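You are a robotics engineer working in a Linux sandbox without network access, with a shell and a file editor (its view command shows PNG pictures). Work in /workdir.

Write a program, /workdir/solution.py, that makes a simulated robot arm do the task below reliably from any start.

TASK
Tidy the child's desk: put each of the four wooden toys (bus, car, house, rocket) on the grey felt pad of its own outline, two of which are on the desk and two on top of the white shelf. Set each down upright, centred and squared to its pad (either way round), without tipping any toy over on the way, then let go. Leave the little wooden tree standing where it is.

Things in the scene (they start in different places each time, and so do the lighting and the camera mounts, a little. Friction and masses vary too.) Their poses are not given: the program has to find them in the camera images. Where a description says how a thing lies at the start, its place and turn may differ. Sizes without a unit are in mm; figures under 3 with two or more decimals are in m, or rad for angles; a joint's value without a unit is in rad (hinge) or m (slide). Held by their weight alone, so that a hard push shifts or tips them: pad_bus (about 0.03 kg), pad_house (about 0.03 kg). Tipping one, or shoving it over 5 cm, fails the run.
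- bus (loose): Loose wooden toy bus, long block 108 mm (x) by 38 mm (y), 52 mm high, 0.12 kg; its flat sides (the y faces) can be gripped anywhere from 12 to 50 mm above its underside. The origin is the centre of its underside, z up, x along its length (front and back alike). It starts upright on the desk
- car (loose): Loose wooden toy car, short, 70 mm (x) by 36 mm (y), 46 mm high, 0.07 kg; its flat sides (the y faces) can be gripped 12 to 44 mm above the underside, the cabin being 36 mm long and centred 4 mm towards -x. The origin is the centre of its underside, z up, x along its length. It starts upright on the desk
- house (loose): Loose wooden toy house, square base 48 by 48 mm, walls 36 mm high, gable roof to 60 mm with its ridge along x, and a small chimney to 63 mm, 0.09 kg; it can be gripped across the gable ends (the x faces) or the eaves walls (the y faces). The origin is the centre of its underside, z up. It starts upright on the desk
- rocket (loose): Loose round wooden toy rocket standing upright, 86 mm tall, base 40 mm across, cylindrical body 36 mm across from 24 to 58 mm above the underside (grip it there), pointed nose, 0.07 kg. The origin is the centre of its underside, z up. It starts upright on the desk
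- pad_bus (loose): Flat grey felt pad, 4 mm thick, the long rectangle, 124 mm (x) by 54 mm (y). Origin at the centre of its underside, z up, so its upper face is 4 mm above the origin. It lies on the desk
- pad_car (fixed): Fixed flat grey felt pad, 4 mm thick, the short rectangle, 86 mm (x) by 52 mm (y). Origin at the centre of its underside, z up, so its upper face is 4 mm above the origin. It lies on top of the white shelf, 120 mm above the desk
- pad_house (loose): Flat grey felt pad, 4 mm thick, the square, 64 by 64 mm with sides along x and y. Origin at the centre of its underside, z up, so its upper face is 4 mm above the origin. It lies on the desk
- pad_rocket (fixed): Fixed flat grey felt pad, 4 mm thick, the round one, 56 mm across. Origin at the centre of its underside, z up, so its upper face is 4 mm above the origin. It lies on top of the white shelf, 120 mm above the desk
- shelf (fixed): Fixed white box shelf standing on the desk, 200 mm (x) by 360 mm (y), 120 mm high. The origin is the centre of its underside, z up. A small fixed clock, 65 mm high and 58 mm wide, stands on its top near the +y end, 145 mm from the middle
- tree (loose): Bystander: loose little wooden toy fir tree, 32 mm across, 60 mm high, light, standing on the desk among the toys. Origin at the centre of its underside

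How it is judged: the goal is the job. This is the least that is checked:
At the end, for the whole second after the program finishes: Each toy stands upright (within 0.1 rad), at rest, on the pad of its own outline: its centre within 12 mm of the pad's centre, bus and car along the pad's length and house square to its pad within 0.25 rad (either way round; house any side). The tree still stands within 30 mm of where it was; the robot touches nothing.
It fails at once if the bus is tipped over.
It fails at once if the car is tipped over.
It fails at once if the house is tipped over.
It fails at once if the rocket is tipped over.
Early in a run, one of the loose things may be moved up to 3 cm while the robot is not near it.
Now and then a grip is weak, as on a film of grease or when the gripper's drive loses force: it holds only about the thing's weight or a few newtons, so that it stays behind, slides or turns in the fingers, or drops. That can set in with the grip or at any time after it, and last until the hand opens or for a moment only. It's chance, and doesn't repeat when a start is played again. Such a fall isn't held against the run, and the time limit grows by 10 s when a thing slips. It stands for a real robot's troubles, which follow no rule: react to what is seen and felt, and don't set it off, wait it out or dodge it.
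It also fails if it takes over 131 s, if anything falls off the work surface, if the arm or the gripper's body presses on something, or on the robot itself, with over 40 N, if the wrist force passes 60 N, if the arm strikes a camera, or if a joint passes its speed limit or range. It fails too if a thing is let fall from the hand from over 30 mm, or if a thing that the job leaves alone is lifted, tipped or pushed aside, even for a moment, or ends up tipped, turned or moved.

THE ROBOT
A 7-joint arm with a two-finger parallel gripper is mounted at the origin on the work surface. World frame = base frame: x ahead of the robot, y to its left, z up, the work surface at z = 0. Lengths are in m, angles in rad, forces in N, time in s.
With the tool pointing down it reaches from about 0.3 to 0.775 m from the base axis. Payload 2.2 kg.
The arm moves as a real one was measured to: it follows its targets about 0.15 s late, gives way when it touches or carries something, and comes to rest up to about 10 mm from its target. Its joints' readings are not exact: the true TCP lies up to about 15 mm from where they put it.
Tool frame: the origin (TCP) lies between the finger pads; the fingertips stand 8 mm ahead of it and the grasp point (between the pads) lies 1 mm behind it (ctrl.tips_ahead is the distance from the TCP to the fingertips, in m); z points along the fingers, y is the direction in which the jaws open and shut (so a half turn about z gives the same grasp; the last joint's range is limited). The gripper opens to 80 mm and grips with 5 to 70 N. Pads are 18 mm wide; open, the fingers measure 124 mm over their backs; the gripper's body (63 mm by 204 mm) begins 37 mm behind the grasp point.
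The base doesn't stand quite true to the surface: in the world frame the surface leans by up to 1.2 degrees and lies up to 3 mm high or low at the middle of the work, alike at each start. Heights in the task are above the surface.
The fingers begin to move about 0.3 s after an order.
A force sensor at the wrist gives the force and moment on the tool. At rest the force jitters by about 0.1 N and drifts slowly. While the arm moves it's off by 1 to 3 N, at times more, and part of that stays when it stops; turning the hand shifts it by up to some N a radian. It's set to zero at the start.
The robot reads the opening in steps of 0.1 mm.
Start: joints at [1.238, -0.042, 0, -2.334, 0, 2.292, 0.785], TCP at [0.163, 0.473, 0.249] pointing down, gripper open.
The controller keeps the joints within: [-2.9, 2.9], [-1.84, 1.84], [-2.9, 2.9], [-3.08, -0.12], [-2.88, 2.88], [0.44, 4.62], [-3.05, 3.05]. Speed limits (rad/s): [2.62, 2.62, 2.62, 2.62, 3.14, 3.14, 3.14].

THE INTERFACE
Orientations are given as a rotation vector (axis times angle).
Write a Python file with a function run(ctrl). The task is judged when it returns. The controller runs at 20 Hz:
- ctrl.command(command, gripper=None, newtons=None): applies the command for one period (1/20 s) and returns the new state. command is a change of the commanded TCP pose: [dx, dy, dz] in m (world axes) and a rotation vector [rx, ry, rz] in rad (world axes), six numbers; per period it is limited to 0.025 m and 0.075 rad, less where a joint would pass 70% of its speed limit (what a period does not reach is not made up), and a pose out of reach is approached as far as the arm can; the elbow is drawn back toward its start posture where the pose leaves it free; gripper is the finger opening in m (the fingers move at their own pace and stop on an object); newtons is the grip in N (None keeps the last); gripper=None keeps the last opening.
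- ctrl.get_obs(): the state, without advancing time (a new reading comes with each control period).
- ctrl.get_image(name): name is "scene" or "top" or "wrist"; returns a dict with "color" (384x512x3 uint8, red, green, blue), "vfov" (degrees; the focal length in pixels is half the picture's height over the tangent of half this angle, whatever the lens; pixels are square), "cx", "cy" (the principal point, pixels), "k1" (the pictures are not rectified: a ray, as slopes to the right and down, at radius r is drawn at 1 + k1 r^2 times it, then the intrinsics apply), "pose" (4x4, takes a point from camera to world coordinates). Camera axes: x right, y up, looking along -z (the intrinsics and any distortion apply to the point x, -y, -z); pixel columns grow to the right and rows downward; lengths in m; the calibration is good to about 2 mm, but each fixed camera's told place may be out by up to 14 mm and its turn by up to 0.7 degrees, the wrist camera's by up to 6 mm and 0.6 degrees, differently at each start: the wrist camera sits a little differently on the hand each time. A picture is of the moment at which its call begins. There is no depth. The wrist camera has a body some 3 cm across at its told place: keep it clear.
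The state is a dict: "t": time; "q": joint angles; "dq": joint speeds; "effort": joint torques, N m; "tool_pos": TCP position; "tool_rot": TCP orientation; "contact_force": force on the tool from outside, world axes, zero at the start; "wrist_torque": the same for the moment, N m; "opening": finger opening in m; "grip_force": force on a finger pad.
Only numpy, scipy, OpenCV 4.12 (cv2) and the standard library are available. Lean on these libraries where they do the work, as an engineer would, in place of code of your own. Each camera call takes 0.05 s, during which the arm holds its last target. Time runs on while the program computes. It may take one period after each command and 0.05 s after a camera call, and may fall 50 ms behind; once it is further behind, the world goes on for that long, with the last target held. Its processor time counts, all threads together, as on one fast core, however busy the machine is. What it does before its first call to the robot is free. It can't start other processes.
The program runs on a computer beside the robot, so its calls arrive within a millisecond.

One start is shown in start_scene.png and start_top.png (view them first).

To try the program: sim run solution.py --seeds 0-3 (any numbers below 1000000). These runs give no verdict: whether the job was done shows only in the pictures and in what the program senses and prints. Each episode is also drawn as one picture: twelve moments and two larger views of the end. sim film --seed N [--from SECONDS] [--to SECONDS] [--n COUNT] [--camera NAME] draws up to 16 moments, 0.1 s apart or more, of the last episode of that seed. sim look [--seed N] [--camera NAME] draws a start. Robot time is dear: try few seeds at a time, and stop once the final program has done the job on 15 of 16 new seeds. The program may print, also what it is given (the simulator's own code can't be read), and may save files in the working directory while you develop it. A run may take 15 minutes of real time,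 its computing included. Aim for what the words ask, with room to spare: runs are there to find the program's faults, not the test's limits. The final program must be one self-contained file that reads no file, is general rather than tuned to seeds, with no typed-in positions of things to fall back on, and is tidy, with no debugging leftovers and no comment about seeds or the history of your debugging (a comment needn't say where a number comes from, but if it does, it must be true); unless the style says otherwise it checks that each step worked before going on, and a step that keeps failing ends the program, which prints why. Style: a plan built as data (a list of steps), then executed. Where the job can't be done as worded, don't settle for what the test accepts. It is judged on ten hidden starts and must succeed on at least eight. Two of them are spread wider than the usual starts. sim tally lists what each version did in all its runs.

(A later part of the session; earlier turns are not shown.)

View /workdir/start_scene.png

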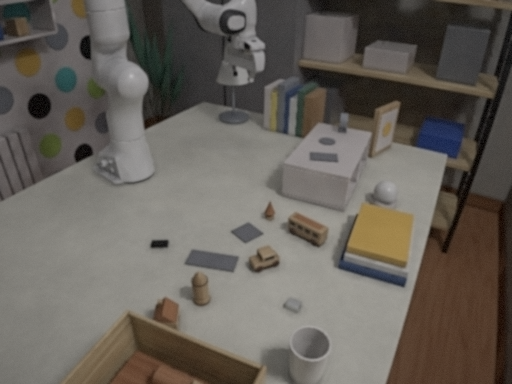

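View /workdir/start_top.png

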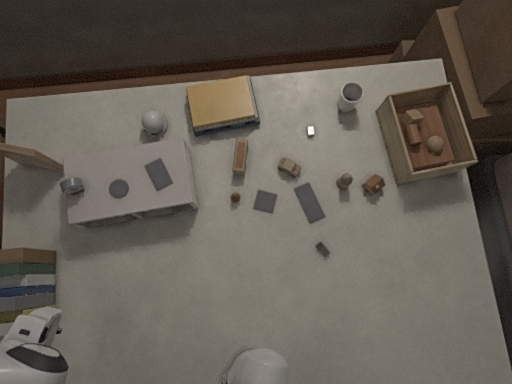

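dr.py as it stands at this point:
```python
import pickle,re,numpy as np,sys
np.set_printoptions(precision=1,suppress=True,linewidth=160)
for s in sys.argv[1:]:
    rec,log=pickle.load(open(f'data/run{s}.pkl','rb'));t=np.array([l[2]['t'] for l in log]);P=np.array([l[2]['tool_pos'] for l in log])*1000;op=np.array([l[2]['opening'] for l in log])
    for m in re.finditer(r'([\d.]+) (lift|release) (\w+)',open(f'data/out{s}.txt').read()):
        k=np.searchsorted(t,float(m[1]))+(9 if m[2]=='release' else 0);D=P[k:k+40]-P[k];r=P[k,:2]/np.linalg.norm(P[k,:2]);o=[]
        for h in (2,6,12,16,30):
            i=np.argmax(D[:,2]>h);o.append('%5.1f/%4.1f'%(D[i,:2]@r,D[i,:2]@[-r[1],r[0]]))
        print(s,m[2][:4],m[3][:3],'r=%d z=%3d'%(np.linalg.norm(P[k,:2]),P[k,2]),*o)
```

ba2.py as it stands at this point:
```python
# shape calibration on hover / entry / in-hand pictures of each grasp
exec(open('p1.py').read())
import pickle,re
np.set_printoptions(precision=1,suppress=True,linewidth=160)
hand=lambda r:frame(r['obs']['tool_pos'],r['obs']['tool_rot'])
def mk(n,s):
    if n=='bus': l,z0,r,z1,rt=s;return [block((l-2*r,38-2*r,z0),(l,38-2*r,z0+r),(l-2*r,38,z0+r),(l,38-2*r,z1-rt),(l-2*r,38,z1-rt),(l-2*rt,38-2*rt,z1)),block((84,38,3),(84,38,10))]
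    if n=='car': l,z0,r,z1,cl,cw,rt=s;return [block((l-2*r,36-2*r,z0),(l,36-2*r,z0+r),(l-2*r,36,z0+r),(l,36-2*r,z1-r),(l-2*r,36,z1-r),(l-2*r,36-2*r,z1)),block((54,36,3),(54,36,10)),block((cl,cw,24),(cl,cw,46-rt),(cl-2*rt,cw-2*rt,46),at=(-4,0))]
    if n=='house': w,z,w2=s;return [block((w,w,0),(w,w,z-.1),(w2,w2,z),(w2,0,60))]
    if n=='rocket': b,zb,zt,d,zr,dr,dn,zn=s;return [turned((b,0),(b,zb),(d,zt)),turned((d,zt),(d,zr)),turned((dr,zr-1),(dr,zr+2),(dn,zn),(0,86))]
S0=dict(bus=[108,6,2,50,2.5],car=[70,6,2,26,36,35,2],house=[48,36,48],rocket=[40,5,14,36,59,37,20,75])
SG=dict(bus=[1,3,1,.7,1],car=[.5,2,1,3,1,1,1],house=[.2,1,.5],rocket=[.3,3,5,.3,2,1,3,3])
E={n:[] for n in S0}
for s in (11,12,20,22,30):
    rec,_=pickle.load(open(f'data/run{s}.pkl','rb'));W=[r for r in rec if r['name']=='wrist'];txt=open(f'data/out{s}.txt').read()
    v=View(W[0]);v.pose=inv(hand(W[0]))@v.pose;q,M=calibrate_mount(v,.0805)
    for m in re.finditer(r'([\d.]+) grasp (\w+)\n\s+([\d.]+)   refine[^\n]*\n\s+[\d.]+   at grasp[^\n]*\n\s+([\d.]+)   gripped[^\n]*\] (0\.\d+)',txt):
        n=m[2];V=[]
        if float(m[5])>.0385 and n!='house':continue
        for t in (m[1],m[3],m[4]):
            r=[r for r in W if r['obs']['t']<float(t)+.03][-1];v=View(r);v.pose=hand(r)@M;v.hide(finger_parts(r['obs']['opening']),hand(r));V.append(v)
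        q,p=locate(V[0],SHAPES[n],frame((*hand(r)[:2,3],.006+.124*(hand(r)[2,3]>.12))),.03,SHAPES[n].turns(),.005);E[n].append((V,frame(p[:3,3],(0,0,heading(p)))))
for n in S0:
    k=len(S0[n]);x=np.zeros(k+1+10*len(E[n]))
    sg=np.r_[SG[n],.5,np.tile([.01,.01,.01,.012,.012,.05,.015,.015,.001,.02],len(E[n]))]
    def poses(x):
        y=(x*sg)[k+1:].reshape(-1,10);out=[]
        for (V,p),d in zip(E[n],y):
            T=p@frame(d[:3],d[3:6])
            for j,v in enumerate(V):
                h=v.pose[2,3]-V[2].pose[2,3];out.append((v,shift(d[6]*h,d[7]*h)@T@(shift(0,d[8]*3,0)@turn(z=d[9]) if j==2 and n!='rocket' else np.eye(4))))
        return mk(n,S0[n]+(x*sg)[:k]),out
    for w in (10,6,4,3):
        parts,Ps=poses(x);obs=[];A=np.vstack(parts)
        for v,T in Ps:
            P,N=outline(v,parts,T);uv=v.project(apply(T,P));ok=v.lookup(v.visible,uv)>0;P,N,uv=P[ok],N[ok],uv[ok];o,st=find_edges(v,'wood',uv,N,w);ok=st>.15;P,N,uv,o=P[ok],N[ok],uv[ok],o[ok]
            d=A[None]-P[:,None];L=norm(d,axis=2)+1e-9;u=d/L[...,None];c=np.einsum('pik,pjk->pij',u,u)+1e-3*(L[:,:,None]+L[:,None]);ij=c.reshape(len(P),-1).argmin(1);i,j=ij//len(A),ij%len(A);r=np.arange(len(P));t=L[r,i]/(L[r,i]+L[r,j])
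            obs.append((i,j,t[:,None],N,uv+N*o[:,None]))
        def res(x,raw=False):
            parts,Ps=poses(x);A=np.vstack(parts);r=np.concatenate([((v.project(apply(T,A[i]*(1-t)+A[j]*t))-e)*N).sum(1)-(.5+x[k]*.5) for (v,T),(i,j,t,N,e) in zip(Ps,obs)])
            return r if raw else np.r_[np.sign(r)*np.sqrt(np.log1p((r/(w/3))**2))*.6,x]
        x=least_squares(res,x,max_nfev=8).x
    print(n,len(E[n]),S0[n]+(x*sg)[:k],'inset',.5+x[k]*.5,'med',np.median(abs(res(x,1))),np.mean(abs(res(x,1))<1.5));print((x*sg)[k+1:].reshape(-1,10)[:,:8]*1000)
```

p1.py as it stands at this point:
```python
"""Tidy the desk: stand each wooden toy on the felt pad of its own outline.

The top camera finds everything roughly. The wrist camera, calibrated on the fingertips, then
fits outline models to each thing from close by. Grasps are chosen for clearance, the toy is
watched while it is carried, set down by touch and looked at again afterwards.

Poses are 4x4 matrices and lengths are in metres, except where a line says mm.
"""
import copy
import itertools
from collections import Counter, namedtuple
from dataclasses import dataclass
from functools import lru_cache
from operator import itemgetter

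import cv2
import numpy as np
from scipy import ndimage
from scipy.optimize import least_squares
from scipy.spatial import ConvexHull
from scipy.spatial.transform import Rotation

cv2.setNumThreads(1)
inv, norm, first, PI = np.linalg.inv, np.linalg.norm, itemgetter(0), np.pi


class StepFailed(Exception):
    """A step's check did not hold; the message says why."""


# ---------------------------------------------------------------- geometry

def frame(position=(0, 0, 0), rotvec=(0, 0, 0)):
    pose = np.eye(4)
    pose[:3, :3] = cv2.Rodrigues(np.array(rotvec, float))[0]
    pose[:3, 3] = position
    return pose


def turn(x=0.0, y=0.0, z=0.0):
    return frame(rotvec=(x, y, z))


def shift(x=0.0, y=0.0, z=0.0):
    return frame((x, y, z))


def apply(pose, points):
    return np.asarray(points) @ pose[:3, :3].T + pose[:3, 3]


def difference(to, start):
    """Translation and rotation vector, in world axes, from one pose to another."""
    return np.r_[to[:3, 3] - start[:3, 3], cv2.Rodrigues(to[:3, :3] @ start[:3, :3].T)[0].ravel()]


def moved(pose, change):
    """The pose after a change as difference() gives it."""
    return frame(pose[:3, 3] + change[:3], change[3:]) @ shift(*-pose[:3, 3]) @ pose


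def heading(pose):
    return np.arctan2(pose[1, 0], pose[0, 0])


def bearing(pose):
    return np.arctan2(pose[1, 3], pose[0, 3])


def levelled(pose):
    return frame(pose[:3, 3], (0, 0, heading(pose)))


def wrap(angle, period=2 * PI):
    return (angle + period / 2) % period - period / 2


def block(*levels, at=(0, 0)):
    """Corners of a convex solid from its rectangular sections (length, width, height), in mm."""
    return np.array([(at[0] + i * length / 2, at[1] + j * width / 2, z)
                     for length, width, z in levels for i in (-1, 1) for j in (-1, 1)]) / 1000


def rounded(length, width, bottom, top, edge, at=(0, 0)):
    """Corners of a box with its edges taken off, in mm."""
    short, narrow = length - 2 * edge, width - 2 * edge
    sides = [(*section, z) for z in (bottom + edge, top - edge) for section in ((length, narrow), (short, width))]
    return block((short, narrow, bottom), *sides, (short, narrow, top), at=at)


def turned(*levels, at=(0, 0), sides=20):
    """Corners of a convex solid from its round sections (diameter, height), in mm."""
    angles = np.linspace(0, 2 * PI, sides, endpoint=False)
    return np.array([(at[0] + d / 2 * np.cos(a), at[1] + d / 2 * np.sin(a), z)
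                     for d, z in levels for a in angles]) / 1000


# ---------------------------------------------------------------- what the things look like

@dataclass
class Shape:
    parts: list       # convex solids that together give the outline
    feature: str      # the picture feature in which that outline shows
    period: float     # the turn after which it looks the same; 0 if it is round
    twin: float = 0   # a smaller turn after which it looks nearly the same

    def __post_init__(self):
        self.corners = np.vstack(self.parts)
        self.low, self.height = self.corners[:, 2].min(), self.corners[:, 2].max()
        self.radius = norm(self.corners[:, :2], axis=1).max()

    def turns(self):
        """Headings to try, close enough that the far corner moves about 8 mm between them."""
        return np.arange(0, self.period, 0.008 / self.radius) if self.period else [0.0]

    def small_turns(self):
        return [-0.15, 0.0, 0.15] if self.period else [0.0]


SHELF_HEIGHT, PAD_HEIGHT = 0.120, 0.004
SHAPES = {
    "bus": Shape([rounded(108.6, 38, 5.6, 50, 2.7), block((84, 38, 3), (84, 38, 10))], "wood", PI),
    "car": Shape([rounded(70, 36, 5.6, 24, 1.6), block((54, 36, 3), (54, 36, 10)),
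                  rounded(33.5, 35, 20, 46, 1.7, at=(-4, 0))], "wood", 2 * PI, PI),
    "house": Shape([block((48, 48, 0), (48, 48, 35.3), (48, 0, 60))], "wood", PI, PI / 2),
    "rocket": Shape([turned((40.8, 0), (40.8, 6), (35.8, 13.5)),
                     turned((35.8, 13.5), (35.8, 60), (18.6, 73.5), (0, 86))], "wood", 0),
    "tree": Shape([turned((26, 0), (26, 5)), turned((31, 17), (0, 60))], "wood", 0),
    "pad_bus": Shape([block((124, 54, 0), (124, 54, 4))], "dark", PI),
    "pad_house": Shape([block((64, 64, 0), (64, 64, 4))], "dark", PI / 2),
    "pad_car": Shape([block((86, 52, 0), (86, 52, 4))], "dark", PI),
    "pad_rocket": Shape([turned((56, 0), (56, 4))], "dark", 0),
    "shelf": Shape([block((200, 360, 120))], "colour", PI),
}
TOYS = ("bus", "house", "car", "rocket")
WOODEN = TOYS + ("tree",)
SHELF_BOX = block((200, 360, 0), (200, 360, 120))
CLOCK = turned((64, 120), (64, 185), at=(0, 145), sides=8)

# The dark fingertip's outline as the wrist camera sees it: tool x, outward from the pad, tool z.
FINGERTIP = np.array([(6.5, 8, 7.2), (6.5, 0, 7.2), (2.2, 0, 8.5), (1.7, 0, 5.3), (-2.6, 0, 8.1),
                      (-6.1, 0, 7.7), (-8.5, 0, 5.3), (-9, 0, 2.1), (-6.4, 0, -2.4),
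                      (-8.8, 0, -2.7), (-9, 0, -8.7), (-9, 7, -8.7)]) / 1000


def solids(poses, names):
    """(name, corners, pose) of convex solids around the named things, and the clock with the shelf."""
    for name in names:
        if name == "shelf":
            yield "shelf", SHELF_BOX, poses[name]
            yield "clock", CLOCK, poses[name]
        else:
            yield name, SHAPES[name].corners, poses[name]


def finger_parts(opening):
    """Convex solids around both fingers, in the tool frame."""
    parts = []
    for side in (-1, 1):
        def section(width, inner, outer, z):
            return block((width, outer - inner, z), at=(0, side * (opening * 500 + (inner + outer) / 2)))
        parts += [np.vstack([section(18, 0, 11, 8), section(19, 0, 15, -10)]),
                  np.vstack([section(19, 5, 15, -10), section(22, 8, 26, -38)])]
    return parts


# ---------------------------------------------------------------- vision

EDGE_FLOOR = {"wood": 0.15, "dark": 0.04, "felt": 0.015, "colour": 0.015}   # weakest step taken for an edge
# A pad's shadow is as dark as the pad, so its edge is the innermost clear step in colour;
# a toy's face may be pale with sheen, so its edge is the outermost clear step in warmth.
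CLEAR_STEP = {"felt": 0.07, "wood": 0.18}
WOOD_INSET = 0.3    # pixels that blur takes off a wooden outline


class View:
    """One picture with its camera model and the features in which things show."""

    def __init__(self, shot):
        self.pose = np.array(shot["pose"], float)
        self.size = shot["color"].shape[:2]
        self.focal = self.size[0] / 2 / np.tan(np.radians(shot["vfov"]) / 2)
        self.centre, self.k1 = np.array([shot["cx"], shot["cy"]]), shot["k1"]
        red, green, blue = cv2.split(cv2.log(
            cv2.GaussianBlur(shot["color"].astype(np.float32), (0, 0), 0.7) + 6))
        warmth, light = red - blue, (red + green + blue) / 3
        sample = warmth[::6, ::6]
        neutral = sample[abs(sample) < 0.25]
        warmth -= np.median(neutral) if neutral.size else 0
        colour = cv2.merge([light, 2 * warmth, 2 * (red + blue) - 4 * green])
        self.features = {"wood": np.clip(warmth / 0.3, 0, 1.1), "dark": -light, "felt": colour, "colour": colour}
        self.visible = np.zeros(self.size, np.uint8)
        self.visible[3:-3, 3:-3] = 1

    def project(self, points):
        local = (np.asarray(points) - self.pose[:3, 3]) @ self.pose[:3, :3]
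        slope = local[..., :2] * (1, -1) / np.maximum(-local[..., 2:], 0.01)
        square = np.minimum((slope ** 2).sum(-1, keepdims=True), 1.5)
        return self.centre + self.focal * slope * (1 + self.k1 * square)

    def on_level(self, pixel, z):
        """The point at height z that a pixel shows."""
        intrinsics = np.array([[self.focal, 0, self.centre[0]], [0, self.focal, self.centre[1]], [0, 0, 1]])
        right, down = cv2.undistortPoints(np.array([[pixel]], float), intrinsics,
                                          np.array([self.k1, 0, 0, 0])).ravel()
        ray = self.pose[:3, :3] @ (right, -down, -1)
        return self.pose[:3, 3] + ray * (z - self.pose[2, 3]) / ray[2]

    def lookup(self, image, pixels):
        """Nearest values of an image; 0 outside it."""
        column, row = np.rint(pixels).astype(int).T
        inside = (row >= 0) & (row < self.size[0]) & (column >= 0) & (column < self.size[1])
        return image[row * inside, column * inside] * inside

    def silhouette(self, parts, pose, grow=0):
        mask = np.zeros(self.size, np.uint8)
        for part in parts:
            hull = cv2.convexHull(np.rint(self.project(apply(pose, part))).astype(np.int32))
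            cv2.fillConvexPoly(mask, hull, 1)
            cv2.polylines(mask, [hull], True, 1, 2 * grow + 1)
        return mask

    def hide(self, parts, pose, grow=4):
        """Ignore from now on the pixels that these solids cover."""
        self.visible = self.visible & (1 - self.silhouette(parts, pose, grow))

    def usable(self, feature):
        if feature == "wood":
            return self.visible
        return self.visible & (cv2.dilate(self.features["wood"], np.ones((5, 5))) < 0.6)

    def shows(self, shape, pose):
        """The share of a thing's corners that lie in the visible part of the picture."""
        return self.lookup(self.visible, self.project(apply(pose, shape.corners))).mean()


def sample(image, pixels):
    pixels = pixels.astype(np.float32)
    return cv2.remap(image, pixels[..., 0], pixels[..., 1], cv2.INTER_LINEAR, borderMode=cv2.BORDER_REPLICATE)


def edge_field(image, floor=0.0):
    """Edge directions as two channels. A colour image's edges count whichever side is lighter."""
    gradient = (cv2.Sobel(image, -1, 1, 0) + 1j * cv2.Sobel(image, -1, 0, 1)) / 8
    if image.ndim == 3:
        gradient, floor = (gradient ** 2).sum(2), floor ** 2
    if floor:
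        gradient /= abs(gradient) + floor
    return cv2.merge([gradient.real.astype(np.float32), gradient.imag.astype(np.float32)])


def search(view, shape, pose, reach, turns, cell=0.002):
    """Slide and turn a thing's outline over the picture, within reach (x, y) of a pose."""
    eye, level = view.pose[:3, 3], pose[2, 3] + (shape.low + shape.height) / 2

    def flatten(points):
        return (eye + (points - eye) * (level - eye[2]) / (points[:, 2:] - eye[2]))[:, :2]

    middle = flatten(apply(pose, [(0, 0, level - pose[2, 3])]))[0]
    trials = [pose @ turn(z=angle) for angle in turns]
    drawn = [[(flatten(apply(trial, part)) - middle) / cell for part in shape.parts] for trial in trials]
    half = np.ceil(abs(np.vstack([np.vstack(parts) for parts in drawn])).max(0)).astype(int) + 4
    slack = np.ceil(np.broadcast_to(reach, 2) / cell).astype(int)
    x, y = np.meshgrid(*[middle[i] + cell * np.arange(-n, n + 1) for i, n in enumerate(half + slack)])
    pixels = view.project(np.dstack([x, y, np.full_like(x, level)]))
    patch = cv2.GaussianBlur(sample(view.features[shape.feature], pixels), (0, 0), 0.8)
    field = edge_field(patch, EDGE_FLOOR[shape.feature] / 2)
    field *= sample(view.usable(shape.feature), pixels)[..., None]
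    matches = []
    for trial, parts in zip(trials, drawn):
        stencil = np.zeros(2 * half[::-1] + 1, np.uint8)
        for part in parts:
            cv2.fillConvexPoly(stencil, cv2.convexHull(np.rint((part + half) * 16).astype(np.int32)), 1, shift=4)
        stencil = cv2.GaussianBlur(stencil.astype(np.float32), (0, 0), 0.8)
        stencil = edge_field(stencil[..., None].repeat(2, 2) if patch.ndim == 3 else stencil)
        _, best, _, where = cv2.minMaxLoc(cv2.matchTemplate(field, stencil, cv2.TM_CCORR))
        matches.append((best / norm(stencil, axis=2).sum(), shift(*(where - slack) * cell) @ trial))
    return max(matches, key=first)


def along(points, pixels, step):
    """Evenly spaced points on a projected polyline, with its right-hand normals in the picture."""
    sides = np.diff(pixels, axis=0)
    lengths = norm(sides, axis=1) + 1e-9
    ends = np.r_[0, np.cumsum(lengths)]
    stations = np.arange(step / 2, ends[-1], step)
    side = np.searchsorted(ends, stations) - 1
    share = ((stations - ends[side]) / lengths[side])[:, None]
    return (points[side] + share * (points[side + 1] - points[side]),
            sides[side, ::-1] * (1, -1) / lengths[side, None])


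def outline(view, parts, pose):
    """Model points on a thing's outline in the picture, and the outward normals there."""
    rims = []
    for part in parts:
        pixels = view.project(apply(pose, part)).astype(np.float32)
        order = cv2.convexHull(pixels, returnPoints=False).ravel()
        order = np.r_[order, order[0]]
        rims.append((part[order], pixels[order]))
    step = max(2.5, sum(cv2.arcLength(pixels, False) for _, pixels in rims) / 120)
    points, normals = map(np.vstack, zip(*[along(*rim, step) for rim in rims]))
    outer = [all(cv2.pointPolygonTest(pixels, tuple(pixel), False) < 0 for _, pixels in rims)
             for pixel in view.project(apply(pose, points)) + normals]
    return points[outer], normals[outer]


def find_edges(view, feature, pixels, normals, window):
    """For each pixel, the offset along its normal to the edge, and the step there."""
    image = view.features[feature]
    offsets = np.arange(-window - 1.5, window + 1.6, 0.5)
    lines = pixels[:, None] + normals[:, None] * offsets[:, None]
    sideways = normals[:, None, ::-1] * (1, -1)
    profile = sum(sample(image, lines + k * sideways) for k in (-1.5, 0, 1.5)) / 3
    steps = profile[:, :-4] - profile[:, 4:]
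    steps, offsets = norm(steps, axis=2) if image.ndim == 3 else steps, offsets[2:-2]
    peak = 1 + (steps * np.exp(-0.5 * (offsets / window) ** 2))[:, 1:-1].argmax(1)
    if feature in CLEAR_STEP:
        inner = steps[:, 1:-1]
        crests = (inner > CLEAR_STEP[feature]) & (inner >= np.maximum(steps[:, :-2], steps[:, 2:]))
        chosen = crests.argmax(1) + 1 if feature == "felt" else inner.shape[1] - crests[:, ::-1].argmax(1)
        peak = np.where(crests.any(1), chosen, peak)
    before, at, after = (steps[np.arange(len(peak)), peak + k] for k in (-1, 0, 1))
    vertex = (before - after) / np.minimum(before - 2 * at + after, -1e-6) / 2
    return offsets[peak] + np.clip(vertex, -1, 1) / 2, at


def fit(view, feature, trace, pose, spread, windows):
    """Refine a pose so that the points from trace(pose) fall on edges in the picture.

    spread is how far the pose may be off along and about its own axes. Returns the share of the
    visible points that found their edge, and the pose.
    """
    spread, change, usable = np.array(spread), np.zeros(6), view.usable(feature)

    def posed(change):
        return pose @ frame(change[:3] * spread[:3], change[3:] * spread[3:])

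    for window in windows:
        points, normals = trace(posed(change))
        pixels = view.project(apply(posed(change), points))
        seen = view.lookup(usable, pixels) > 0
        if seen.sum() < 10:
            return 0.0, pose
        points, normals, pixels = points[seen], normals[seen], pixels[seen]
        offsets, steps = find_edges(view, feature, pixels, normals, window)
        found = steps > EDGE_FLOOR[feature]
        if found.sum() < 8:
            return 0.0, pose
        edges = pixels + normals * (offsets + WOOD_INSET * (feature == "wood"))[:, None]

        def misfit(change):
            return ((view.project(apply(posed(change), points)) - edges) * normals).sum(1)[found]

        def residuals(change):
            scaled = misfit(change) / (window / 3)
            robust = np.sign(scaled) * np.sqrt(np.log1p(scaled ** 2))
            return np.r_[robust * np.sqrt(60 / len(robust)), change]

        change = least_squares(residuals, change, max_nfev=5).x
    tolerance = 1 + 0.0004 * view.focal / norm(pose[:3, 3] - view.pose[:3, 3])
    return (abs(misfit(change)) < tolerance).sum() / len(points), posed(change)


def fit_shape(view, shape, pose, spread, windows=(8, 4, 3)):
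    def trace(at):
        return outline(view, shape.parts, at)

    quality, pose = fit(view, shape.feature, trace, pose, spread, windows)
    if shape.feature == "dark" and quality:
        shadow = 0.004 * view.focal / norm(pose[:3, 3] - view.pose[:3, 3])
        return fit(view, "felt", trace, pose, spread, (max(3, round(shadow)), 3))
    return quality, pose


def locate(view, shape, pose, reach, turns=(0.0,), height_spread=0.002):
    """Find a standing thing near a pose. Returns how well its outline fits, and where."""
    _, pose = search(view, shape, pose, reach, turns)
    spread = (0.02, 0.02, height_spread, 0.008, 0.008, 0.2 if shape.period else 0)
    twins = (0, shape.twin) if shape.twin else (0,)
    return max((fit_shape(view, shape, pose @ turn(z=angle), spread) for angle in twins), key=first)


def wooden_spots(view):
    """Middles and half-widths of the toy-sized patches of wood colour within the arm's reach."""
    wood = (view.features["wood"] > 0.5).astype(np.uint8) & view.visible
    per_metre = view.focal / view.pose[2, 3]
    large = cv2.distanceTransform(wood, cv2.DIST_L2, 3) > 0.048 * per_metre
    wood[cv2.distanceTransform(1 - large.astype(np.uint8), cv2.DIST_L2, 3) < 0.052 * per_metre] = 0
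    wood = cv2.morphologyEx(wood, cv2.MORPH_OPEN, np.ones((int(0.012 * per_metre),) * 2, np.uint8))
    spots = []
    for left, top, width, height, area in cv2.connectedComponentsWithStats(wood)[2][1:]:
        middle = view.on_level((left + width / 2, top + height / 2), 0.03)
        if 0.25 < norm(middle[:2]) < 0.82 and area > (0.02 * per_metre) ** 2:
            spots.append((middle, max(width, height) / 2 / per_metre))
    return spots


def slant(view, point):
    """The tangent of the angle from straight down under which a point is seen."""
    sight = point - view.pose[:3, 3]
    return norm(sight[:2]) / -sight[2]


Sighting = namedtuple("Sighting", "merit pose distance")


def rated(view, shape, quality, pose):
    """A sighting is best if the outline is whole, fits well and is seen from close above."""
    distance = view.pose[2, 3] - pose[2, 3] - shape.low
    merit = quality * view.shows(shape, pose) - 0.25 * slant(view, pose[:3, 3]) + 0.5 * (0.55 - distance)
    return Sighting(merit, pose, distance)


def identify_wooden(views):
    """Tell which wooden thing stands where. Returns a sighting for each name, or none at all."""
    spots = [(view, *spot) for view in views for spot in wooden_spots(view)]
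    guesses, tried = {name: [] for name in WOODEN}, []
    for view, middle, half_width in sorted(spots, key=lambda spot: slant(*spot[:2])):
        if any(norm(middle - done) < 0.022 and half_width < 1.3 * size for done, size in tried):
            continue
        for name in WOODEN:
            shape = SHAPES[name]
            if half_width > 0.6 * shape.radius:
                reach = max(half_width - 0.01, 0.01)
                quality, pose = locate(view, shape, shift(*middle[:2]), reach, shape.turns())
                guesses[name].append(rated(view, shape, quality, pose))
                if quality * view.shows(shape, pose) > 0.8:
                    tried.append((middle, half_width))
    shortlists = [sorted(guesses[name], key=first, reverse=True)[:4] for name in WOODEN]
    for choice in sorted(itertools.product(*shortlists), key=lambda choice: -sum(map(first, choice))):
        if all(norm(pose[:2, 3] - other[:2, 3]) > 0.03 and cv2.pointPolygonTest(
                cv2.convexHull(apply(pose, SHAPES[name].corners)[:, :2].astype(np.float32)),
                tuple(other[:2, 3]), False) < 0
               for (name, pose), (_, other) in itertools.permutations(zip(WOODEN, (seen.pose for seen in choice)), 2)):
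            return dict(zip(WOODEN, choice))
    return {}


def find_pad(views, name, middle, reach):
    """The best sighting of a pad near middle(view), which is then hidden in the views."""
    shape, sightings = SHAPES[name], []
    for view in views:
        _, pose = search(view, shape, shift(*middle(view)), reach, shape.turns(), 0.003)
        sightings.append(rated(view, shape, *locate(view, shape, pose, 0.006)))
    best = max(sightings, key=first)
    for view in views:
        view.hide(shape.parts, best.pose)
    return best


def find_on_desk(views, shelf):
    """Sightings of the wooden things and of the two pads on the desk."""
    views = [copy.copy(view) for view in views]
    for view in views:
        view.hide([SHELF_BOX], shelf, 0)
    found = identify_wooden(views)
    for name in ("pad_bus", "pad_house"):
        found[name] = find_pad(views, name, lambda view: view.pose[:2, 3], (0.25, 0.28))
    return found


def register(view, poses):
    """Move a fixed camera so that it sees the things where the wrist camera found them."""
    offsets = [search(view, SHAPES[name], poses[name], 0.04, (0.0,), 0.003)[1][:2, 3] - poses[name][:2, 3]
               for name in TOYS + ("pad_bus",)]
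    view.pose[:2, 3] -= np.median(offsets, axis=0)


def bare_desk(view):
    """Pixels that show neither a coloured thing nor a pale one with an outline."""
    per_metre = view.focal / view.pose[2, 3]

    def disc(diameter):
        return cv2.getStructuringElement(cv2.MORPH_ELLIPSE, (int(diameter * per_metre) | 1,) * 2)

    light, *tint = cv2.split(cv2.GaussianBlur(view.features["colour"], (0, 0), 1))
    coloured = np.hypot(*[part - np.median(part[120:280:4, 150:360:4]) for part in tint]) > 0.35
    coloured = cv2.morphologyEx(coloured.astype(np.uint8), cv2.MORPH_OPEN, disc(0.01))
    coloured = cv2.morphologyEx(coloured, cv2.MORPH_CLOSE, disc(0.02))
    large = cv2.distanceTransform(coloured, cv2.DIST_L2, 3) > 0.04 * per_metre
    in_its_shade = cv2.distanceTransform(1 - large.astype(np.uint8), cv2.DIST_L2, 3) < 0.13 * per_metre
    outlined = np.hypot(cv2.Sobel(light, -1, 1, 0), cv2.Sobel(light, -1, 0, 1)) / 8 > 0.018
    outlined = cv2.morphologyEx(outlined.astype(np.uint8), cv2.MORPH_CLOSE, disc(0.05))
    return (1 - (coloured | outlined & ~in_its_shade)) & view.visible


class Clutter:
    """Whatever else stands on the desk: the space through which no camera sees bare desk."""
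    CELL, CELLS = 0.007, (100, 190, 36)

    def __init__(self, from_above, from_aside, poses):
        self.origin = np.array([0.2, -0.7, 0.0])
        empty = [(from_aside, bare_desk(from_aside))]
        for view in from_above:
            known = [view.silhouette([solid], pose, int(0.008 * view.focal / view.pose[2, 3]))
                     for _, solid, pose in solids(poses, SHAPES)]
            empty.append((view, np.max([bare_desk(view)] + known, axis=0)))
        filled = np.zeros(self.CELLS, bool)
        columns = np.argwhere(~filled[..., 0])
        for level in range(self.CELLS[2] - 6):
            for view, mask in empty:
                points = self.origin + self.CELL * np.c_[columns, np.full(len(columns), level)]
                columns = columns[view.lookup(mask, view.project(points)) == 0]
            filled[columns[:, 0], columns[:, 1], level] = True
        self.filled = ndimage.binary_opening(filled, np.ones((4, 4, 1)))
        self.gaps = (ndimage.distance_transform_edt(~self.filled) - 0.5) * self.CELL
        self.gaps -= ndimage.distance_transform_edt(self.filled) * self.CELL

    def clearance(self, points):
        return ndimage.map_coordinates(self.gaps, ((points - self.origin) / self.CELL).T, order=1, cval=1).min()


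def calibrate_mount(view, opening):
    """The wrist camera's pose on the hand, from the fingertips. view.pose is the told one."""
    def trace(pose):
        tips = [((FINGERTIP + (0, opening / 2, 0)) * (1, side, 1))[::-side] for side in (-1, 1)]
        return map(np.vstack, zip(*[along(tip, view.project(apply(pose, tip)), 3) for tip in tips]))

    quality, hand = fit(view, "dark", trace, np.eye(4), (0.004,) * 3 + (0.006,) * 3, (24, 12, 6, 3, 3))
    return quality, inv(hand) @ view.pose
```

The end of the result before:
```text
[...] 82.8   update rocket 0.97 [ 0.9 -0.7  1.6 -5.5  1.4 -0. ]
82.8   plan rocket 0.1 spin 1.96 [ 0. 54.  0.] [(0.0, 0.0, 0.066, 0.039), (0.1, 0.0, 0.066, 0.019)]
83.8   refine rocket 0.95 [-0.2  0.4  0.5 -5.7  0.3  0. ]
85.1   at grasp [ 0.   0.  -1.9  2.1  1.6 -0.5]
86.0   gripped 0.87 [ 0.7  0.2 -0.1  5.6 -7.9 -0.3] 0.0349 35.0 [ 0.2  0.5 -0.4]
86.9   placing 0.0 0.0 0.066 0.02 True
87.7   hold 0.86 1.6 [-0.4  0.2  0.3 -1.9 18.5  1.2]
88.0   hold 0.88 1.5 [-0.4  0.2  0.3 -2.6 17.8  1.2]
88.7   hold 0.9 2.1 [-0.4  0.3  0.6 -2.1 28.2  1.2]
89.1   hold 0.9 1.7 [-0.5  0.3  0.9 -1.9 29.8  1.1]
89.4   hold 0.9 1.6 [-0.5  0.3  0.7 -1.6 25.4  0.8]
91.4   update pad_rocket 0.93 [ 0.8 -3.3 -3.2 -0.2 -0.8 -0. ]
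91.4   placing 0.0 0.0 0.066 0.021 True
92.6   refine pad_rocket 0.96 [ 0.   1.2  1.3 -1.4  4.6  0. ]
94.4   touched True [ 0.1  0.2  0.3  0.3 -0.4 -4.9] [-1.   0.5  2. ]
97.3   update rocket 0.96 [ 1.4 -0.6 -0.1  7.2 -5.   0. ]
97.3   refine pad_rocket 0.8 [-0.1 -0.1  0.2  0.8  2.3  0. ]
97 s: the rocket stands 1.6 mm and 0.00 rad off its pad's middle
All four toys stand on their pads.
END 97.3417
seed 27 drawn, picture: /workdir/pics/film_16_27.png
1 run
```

```bash
cd /workdir; python3 dr.py 30 27 | head -12; cat > ov.py <<'E'
exec(open('p1.py').read())
import pickle,sys
hand=lambda r:frame(r['obs']['tool_pos'],r['obs']['tool_rot']);ims=[]
for spec in sys.argv[1:]:
    s,t,n,x,z,p=spec.split(',');rec,_=pickle.load(open(f'data/run{s}.pkl','rb'));W=[r for r in rec if r['name']=='wrist']
    v=View(W[0]);v.pose=inv(hand(W[0]))@v.pose;q,M=calibrate_mount(v,.0805)
    r=[r for r in W if r['obs']['t']<float(t)+.03][-1];v=View(r);v.pose=M;v.hide(finger_parts(r['obs']['opening']),np.eye(4))
    g=inv(shift(float(x)/1000,0,float(z)/1000)@turn(y=float(p))@turn(x=PI));q,T=fit_shape(v,SHAPES[n],g,(.003,.001,.003,.005,.015,.01),(14,7,4))
    P,N=outline(v,SHAPES[n].parts,T);uv=v.project(apply(T,P));ok=v.lookup(v.visible,uv)>0;o,st=find_edges(v,'wood',uv[ok],N[ok],7)
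    im=cv2.convertScaleAbs(r['color'][:,:,::-1],alpha=1.4);w=cv2.cvtColor(np.clip(v.features['wood']*220,0,255).astype(np.uint8),cv2.COLOR_GRAY2BGR)
    for a in (im,w):
        for u in uv[ok]:cv2.circle(a,tuple(np.rint(u).astype(int).tolist()),1,(0,255,0),-1)
    for u in uv[ok]+N[ok]*o[:,None]:cv2.circle(w,tuple(np.rint(u).astype(int).tolist()),1,(0,0,255),-1)
    cv2.putText(im,spec+' %.2f'%q,(5,20),0,.6,(0,0,255),2);ims.append(np.hstack([im,w]))
cv2.imwrite('v.png',np.vstack([np.hstack(ims[i:i+2]) for i in range(0,len(ims),2)]))
E
python3 ov.py 30,14.9,bus,24,31,.25 30,19.1,bus,24,31,.25 30,29.2,bus,0,31,0 30,31.4,bus,0,31,0 10,27.7,bus,24,31,.45 10,31.2,bus,24,31,.45 27,64.8,car,0,27,0 27,68.7,car,0,27,0
```

View /workdir/v.png

```text
30 lift bus r=726 z= 38   1.4/ 0.1   3.2/ 0.4   3.6/ 0.3   1.0/-0.2   3.3/-0.2
30 lift bus r=463 z= 37   0.2/ 0.1   0.7/ 0.2   1.0/ 0.3   0.9/ 1.3   2.0/ 5.0
30 lift bus r=456 z= 41   0.1/-0.0   0.7/-0.0   0.4/ 0.0  -1.4/-0.0   0.8/-1.0
30 rele bus r=452 z= 40   0.1/ 0.0   1.4/-0.1   2.0/-0.1   2.7/-0.1   2.6/-0.1
30 lift car r=483 z= 43   0.3/ 0.3   1.2/ 0.6   1.6/ 0.8  -0.2/ 0.2   2.5/ 0.8
30 rele car r=578 z=171   0.1/-0.4   0.4/-0.7   0.6/-1.0   0.7/-1.2   1.1/-1.6
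30 lift roc r=573 z= 63  -0.6/ 0.1   0.1/ 0.3  -0.1/ 0.4  -2.1/ 0.4  -0.1/ 0.7
30 rele roc r=540 z=188  -0.5/-0.0  -1.0/-0.2  -1.6/-0.4  -1.9/-0.4  -1.8/-0.5
30 lift hou r=692 z= 37   1.3/ 0.0   1.7/ 0.1   2.3/ 0.1   0.5/ 0.1   2.9/ 0.2
30 rele hou r=480 z= 41   0.8/-0.2   2.0/-0.4   2.5/-0.5   2.6/-0.6   1.3/-0.7
27 lift bus r=660 z= 38  -4.9/ 0.1  -5.8/ 0.2  -4.8/ 0.2  -4.1/ 0.2  -1.0/ 0.3
27 lift bus r=660 z= 38   0.6/ 0.0   1.3/ 0.1   1.6/ 0.0   0.6/-0.1   3.1/ 0.1
```

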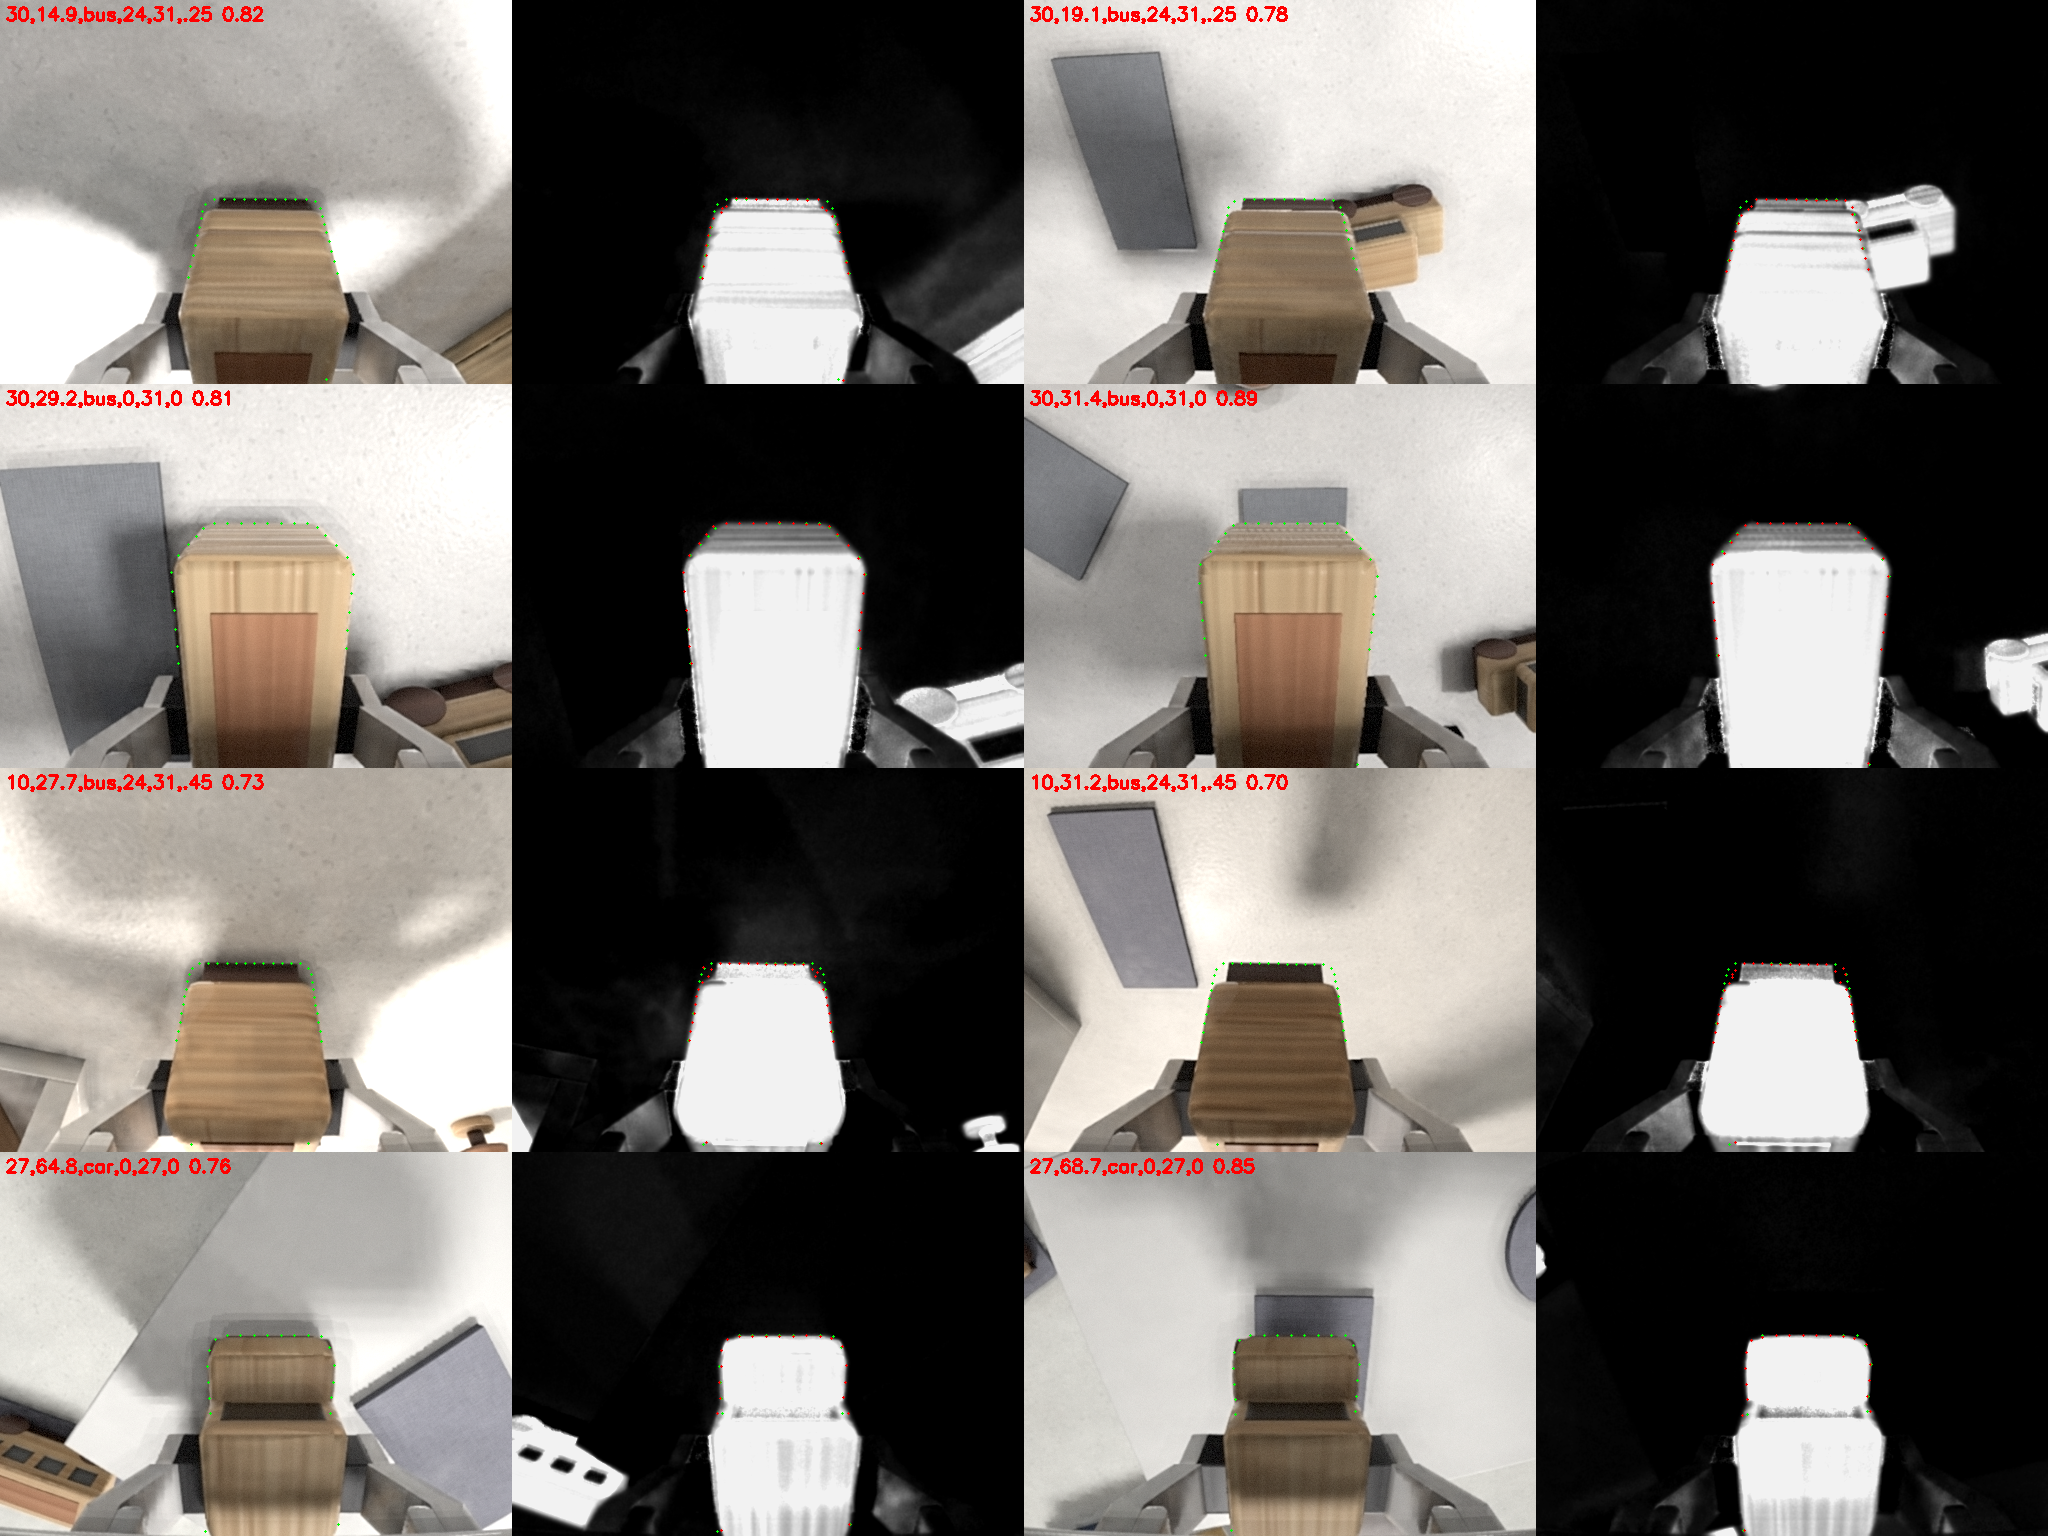

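```bash
cd /workdir; python3 - <<'E'
s=open('ba2.py').read()
s=s.replace("l,z0,r,z1,rt=s;","l,z0,r,z1,rt,a,b=s;").replace("block((84,38,3),(84,38,10))","block((a,b,0),(a,b,10))").replace("l,z0,r,z1,cl,cw,rt=s;","l,z0,r,z1,cl,cw,rt,a,b=s;").replace("block((54,36,3),(54,36,10))","block((a,b,0),(a,b,10)),block((56,37,4),(56,37,12))")
s=s.replace("bus=[108,6,2,50,2.5],car=[70,6,2,26,36,35,2]","bus=[108,7,2.7,50,2.7,100,32],car=[70,7,2,25,35,35,2,62,30]").replace("bus=[1,3,1,.7,1],car=[.5,2,1,3,1,1,1]","bus=[.5,3,1,.7,1,5,3],car=[.3,2,1,3,1,1,1,3,2]")
s=s.replace("(11,12,20,22,30)","(10,11,12,20,22,27,30)").replace("frame((*hand(r)[:2,3],.006+.124*(hand(r)[2,3]>.12))),.03","frame((*hand(r)[:2,3],.006+.124*(hand(r)[2,3]>.12))),.04").replace("for n in S0:","for n in ('bus','car'):")
open('ba2.py','w').write(s)
s=open('p1.py').read();s=s.replace("for _, pixels in rims) / 120)","for _, pixels in rims) / 180)");open('p1.py','w').write(s)
E
OPENBLAS_NUM_THREADS=1 python3 ba2.py | grep inset
cat > ncc.py <<'E'
exec(open('p1.py').read())
import pickle,re
def grain(v):
    l=v.features['colour'][...,:2].copy();return cv2.GaussianBlur(l,(0,0),1)-cv2.GaussianBlur(l,(0,0),3)
for s in (10,11,12,22,27,30):
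    rec,_=pickle.load(open(f'data/run{s}.pkl','rb'));W=[r for r in rec if r['name']=='wrist'];txt=open(f'data/out{s}.txt').read()
    for m in re.finditer(r'([\d.]+) lift (\w+)',txt):
        i=[k for k,r in enumerate(W) if r['obs']['t']<float(m[1])+.03][-1];v=View(W[i]);w=(v.features['wood']>.3).astype(np.uint8);_,lab=cv2.connectedComponents(w);mask=(lab==lab[340,256]).astype(np.uint8);mask[:,:185]=0;mask[:,330:]=0
        mask=cv2.erode(mask,np.ones((15,15)))>0;g=grain(v);o=[]
        for r in W[i+1:]:
            if r['obs']['opening']>W[i]['obs']['opening']+.004:break
            h=grain(View(r));o.append('%.2f'%np.corrcoef(np.tanh(g[mask]/.02).ravel(),np.tanh(h[mask]/.02).ravel())[0,1])
        print(s,m[1],m[2],*o)
E
python3 ncc.py
```

```text
bus 10 [108.7   7.    2.7  49.7   3.2 104.9  29.2] inset 0.2979492932730641 med 0.29165389191256424 0.9215265866209262
car 7 [69.8  7.2  1.7 24.4 32.6 35.   2.  64.4 30.1] inset -0.06251876517582555 med 0.5112316961358918 0.8406337371854613
10 15.5 bus 0.65 0.65 0.62 0.61 0.61 0.57
10 27.7 bus 0.91 0.91 0.91 0.85 0.82 0.74 0.71 0.72 0.73 0.73 0.73 0.74 0.77 0.78
10 43.5 house 0.86 0.86 0.85 0.83 0.80 0.78 0.80 0.80 0.79 0.81 0.80
10 57.0 car 0.94 0.94 0.94 0.93 0.91 0.90 0.85 0.81 0.74 0.71 0.67 0.69 0.68 0.70 0.66 0.64 0.65
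10 73.6 rocket 0.96 0.96 0.95 0.94 0.93 0.92 0.93 0.92 0.90 0.86 0.83 0.80 0.77 0.73 0.69 0.67 0.69 0.69 0.69 0.71 0.71
11 16.0 bus 0.91 0.91 0.91 0.87 0.79 0.70 0.69 0.68 0.56 0.40 0.34 0.33
11 32.2 house 0.78 0.79 0.78 0.78 0.76 0.73 0.73 0.73 0.74 0.73 0.74
11 45.5 car 0.91 0.92 0.92 0.90 0.87 0.88 0.89 0.88 0.89 0.89 0.87 0.86 0.86 0.86 0.85 0.85 0.86
11 63.1 rocket 0.88 0.88 0.88 0.83 0.80 0.78 0.78 0.77 0.75 0.76 0.75 0.74 0.74 0.74 0.73 0.74 0.74
12 15.6 bus 0.88 0.87 0.87 0.87 0.71 0.46 0.42 0.44 0.46 0.46 0.48 0.47 0.47
12 31.4 bus 0.87 0.87 0.87 0.85 0.85
12 44.1 bus 0.83 0.85 0.84 0.80 0.80 0.83 0.83 0.82
12 59.9 bus 0.78 0.79 0.79 0.79 0.78 0.74 0.73 0.73
12 75.5 house -0.38 -0.38
12 85.2 house 0.82 0.81 0.79 0.76 0.77 0.76 0.75 0.73
12 97.7 car 0.85 0.86 0.83 0.81 0.77 0.73 0.66 0.65 0.67 0.65 0.66 0.62 0.60 0.60
12 114.7 rocket 0.89 0.89 0.87 0.85 0.84 0.81 0.76 0.71 0.68 0.62 0.58 0.57 0.54 0.53 0.54 0.49 0.50
22 14.4 bus 0.91 0.91 0.90 0.90 0.89 0.89 0.89 0.88
22 26.5 bus -0.13 -0.13
22 35.1 bus 0.89 0.90 0.91 0.90 0.89 0.89 0.88 0.87
22 47.8 house 0.88 0.88 0.88 0.87 0.85 0.78 0.69 0.40 0.46 0.50 0.51 0.51 0.50 0.50 0.52
22 63.2 car 0.86 0.86 0.85 0.79 0.74 0.68 0.62 0.62 0.58 0.56 0.56 0.57 0.59 0.64 0.48 0.51 0.50 0.52 0.47 0.49 0.49 0.49 0.49
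22 82.5 rocket 0.88 0.89 0.88 0.85 0.82 0.81
22 94.0 rocket 0.92 0.92 0.92 0.88 0.75 0.69 0.67 0.70 0.71 0.72 0.72 0.71 0.72 0.72
27 14.5 bus 0.78
27 22.0 bus 0.83 0.82 0.82 0.83 0.78 0.69 0.59 0.52 0.53 0.54 0.53 0.57 0.57
27 36.7 house 0.95 0.95 0.95 0.94 0.92 0.82 0.79 0.76 0.72 0.70 0.70 0.71 0.73 0.72 0.72 0.72
27 52.4 car 0.90 0.90 0.90 0.89 0.78 0.67 0.71 0.68 0.64 0.44
27 64.8 car 0.91 0.91 0.91 0.83 0.63 0.45 0.44 0.45 0.50 0.54 0.52
27 79.2 rocket 0.18
27 86.0 rocket 0.85 0.84 0.85 0.78 0.76 0.75 0.75 0.76 0.74 0.73 0.70 0.69 0.68 0.68 0.68 0.68 0.68 0.68 0.69
30 14.9 bus 0.80 0.80 0.80 0.57 0.39 0.34 0.39 0.47 0.46 0.51 0.49 0.49
30 29.2 bus 0.84 0.82 0.82 0.80 0.77 0.78
30 41.5 bus 0.78 0.77 0.76 0.77 0.75 0.76 0.72 0.72
30 54.2 car 0.90 0.90 0.90 0.90 0.86 0.83 0.79 0.70 0.66 0.58 0.58 0.57 0.58 0.60 0.60 0.59 0.60
30 71.3 rocket 0.94 0.94 0.94 0.92 0.89 0.87 0.84 0.81 0.80 0.80 0.81 0.78 0.77
30 86.2 house 0.84 0.84 0.83 0.78 0.74 0.78 0.77 0.79 0.78 0.78 0.77 0.77 0.76
```

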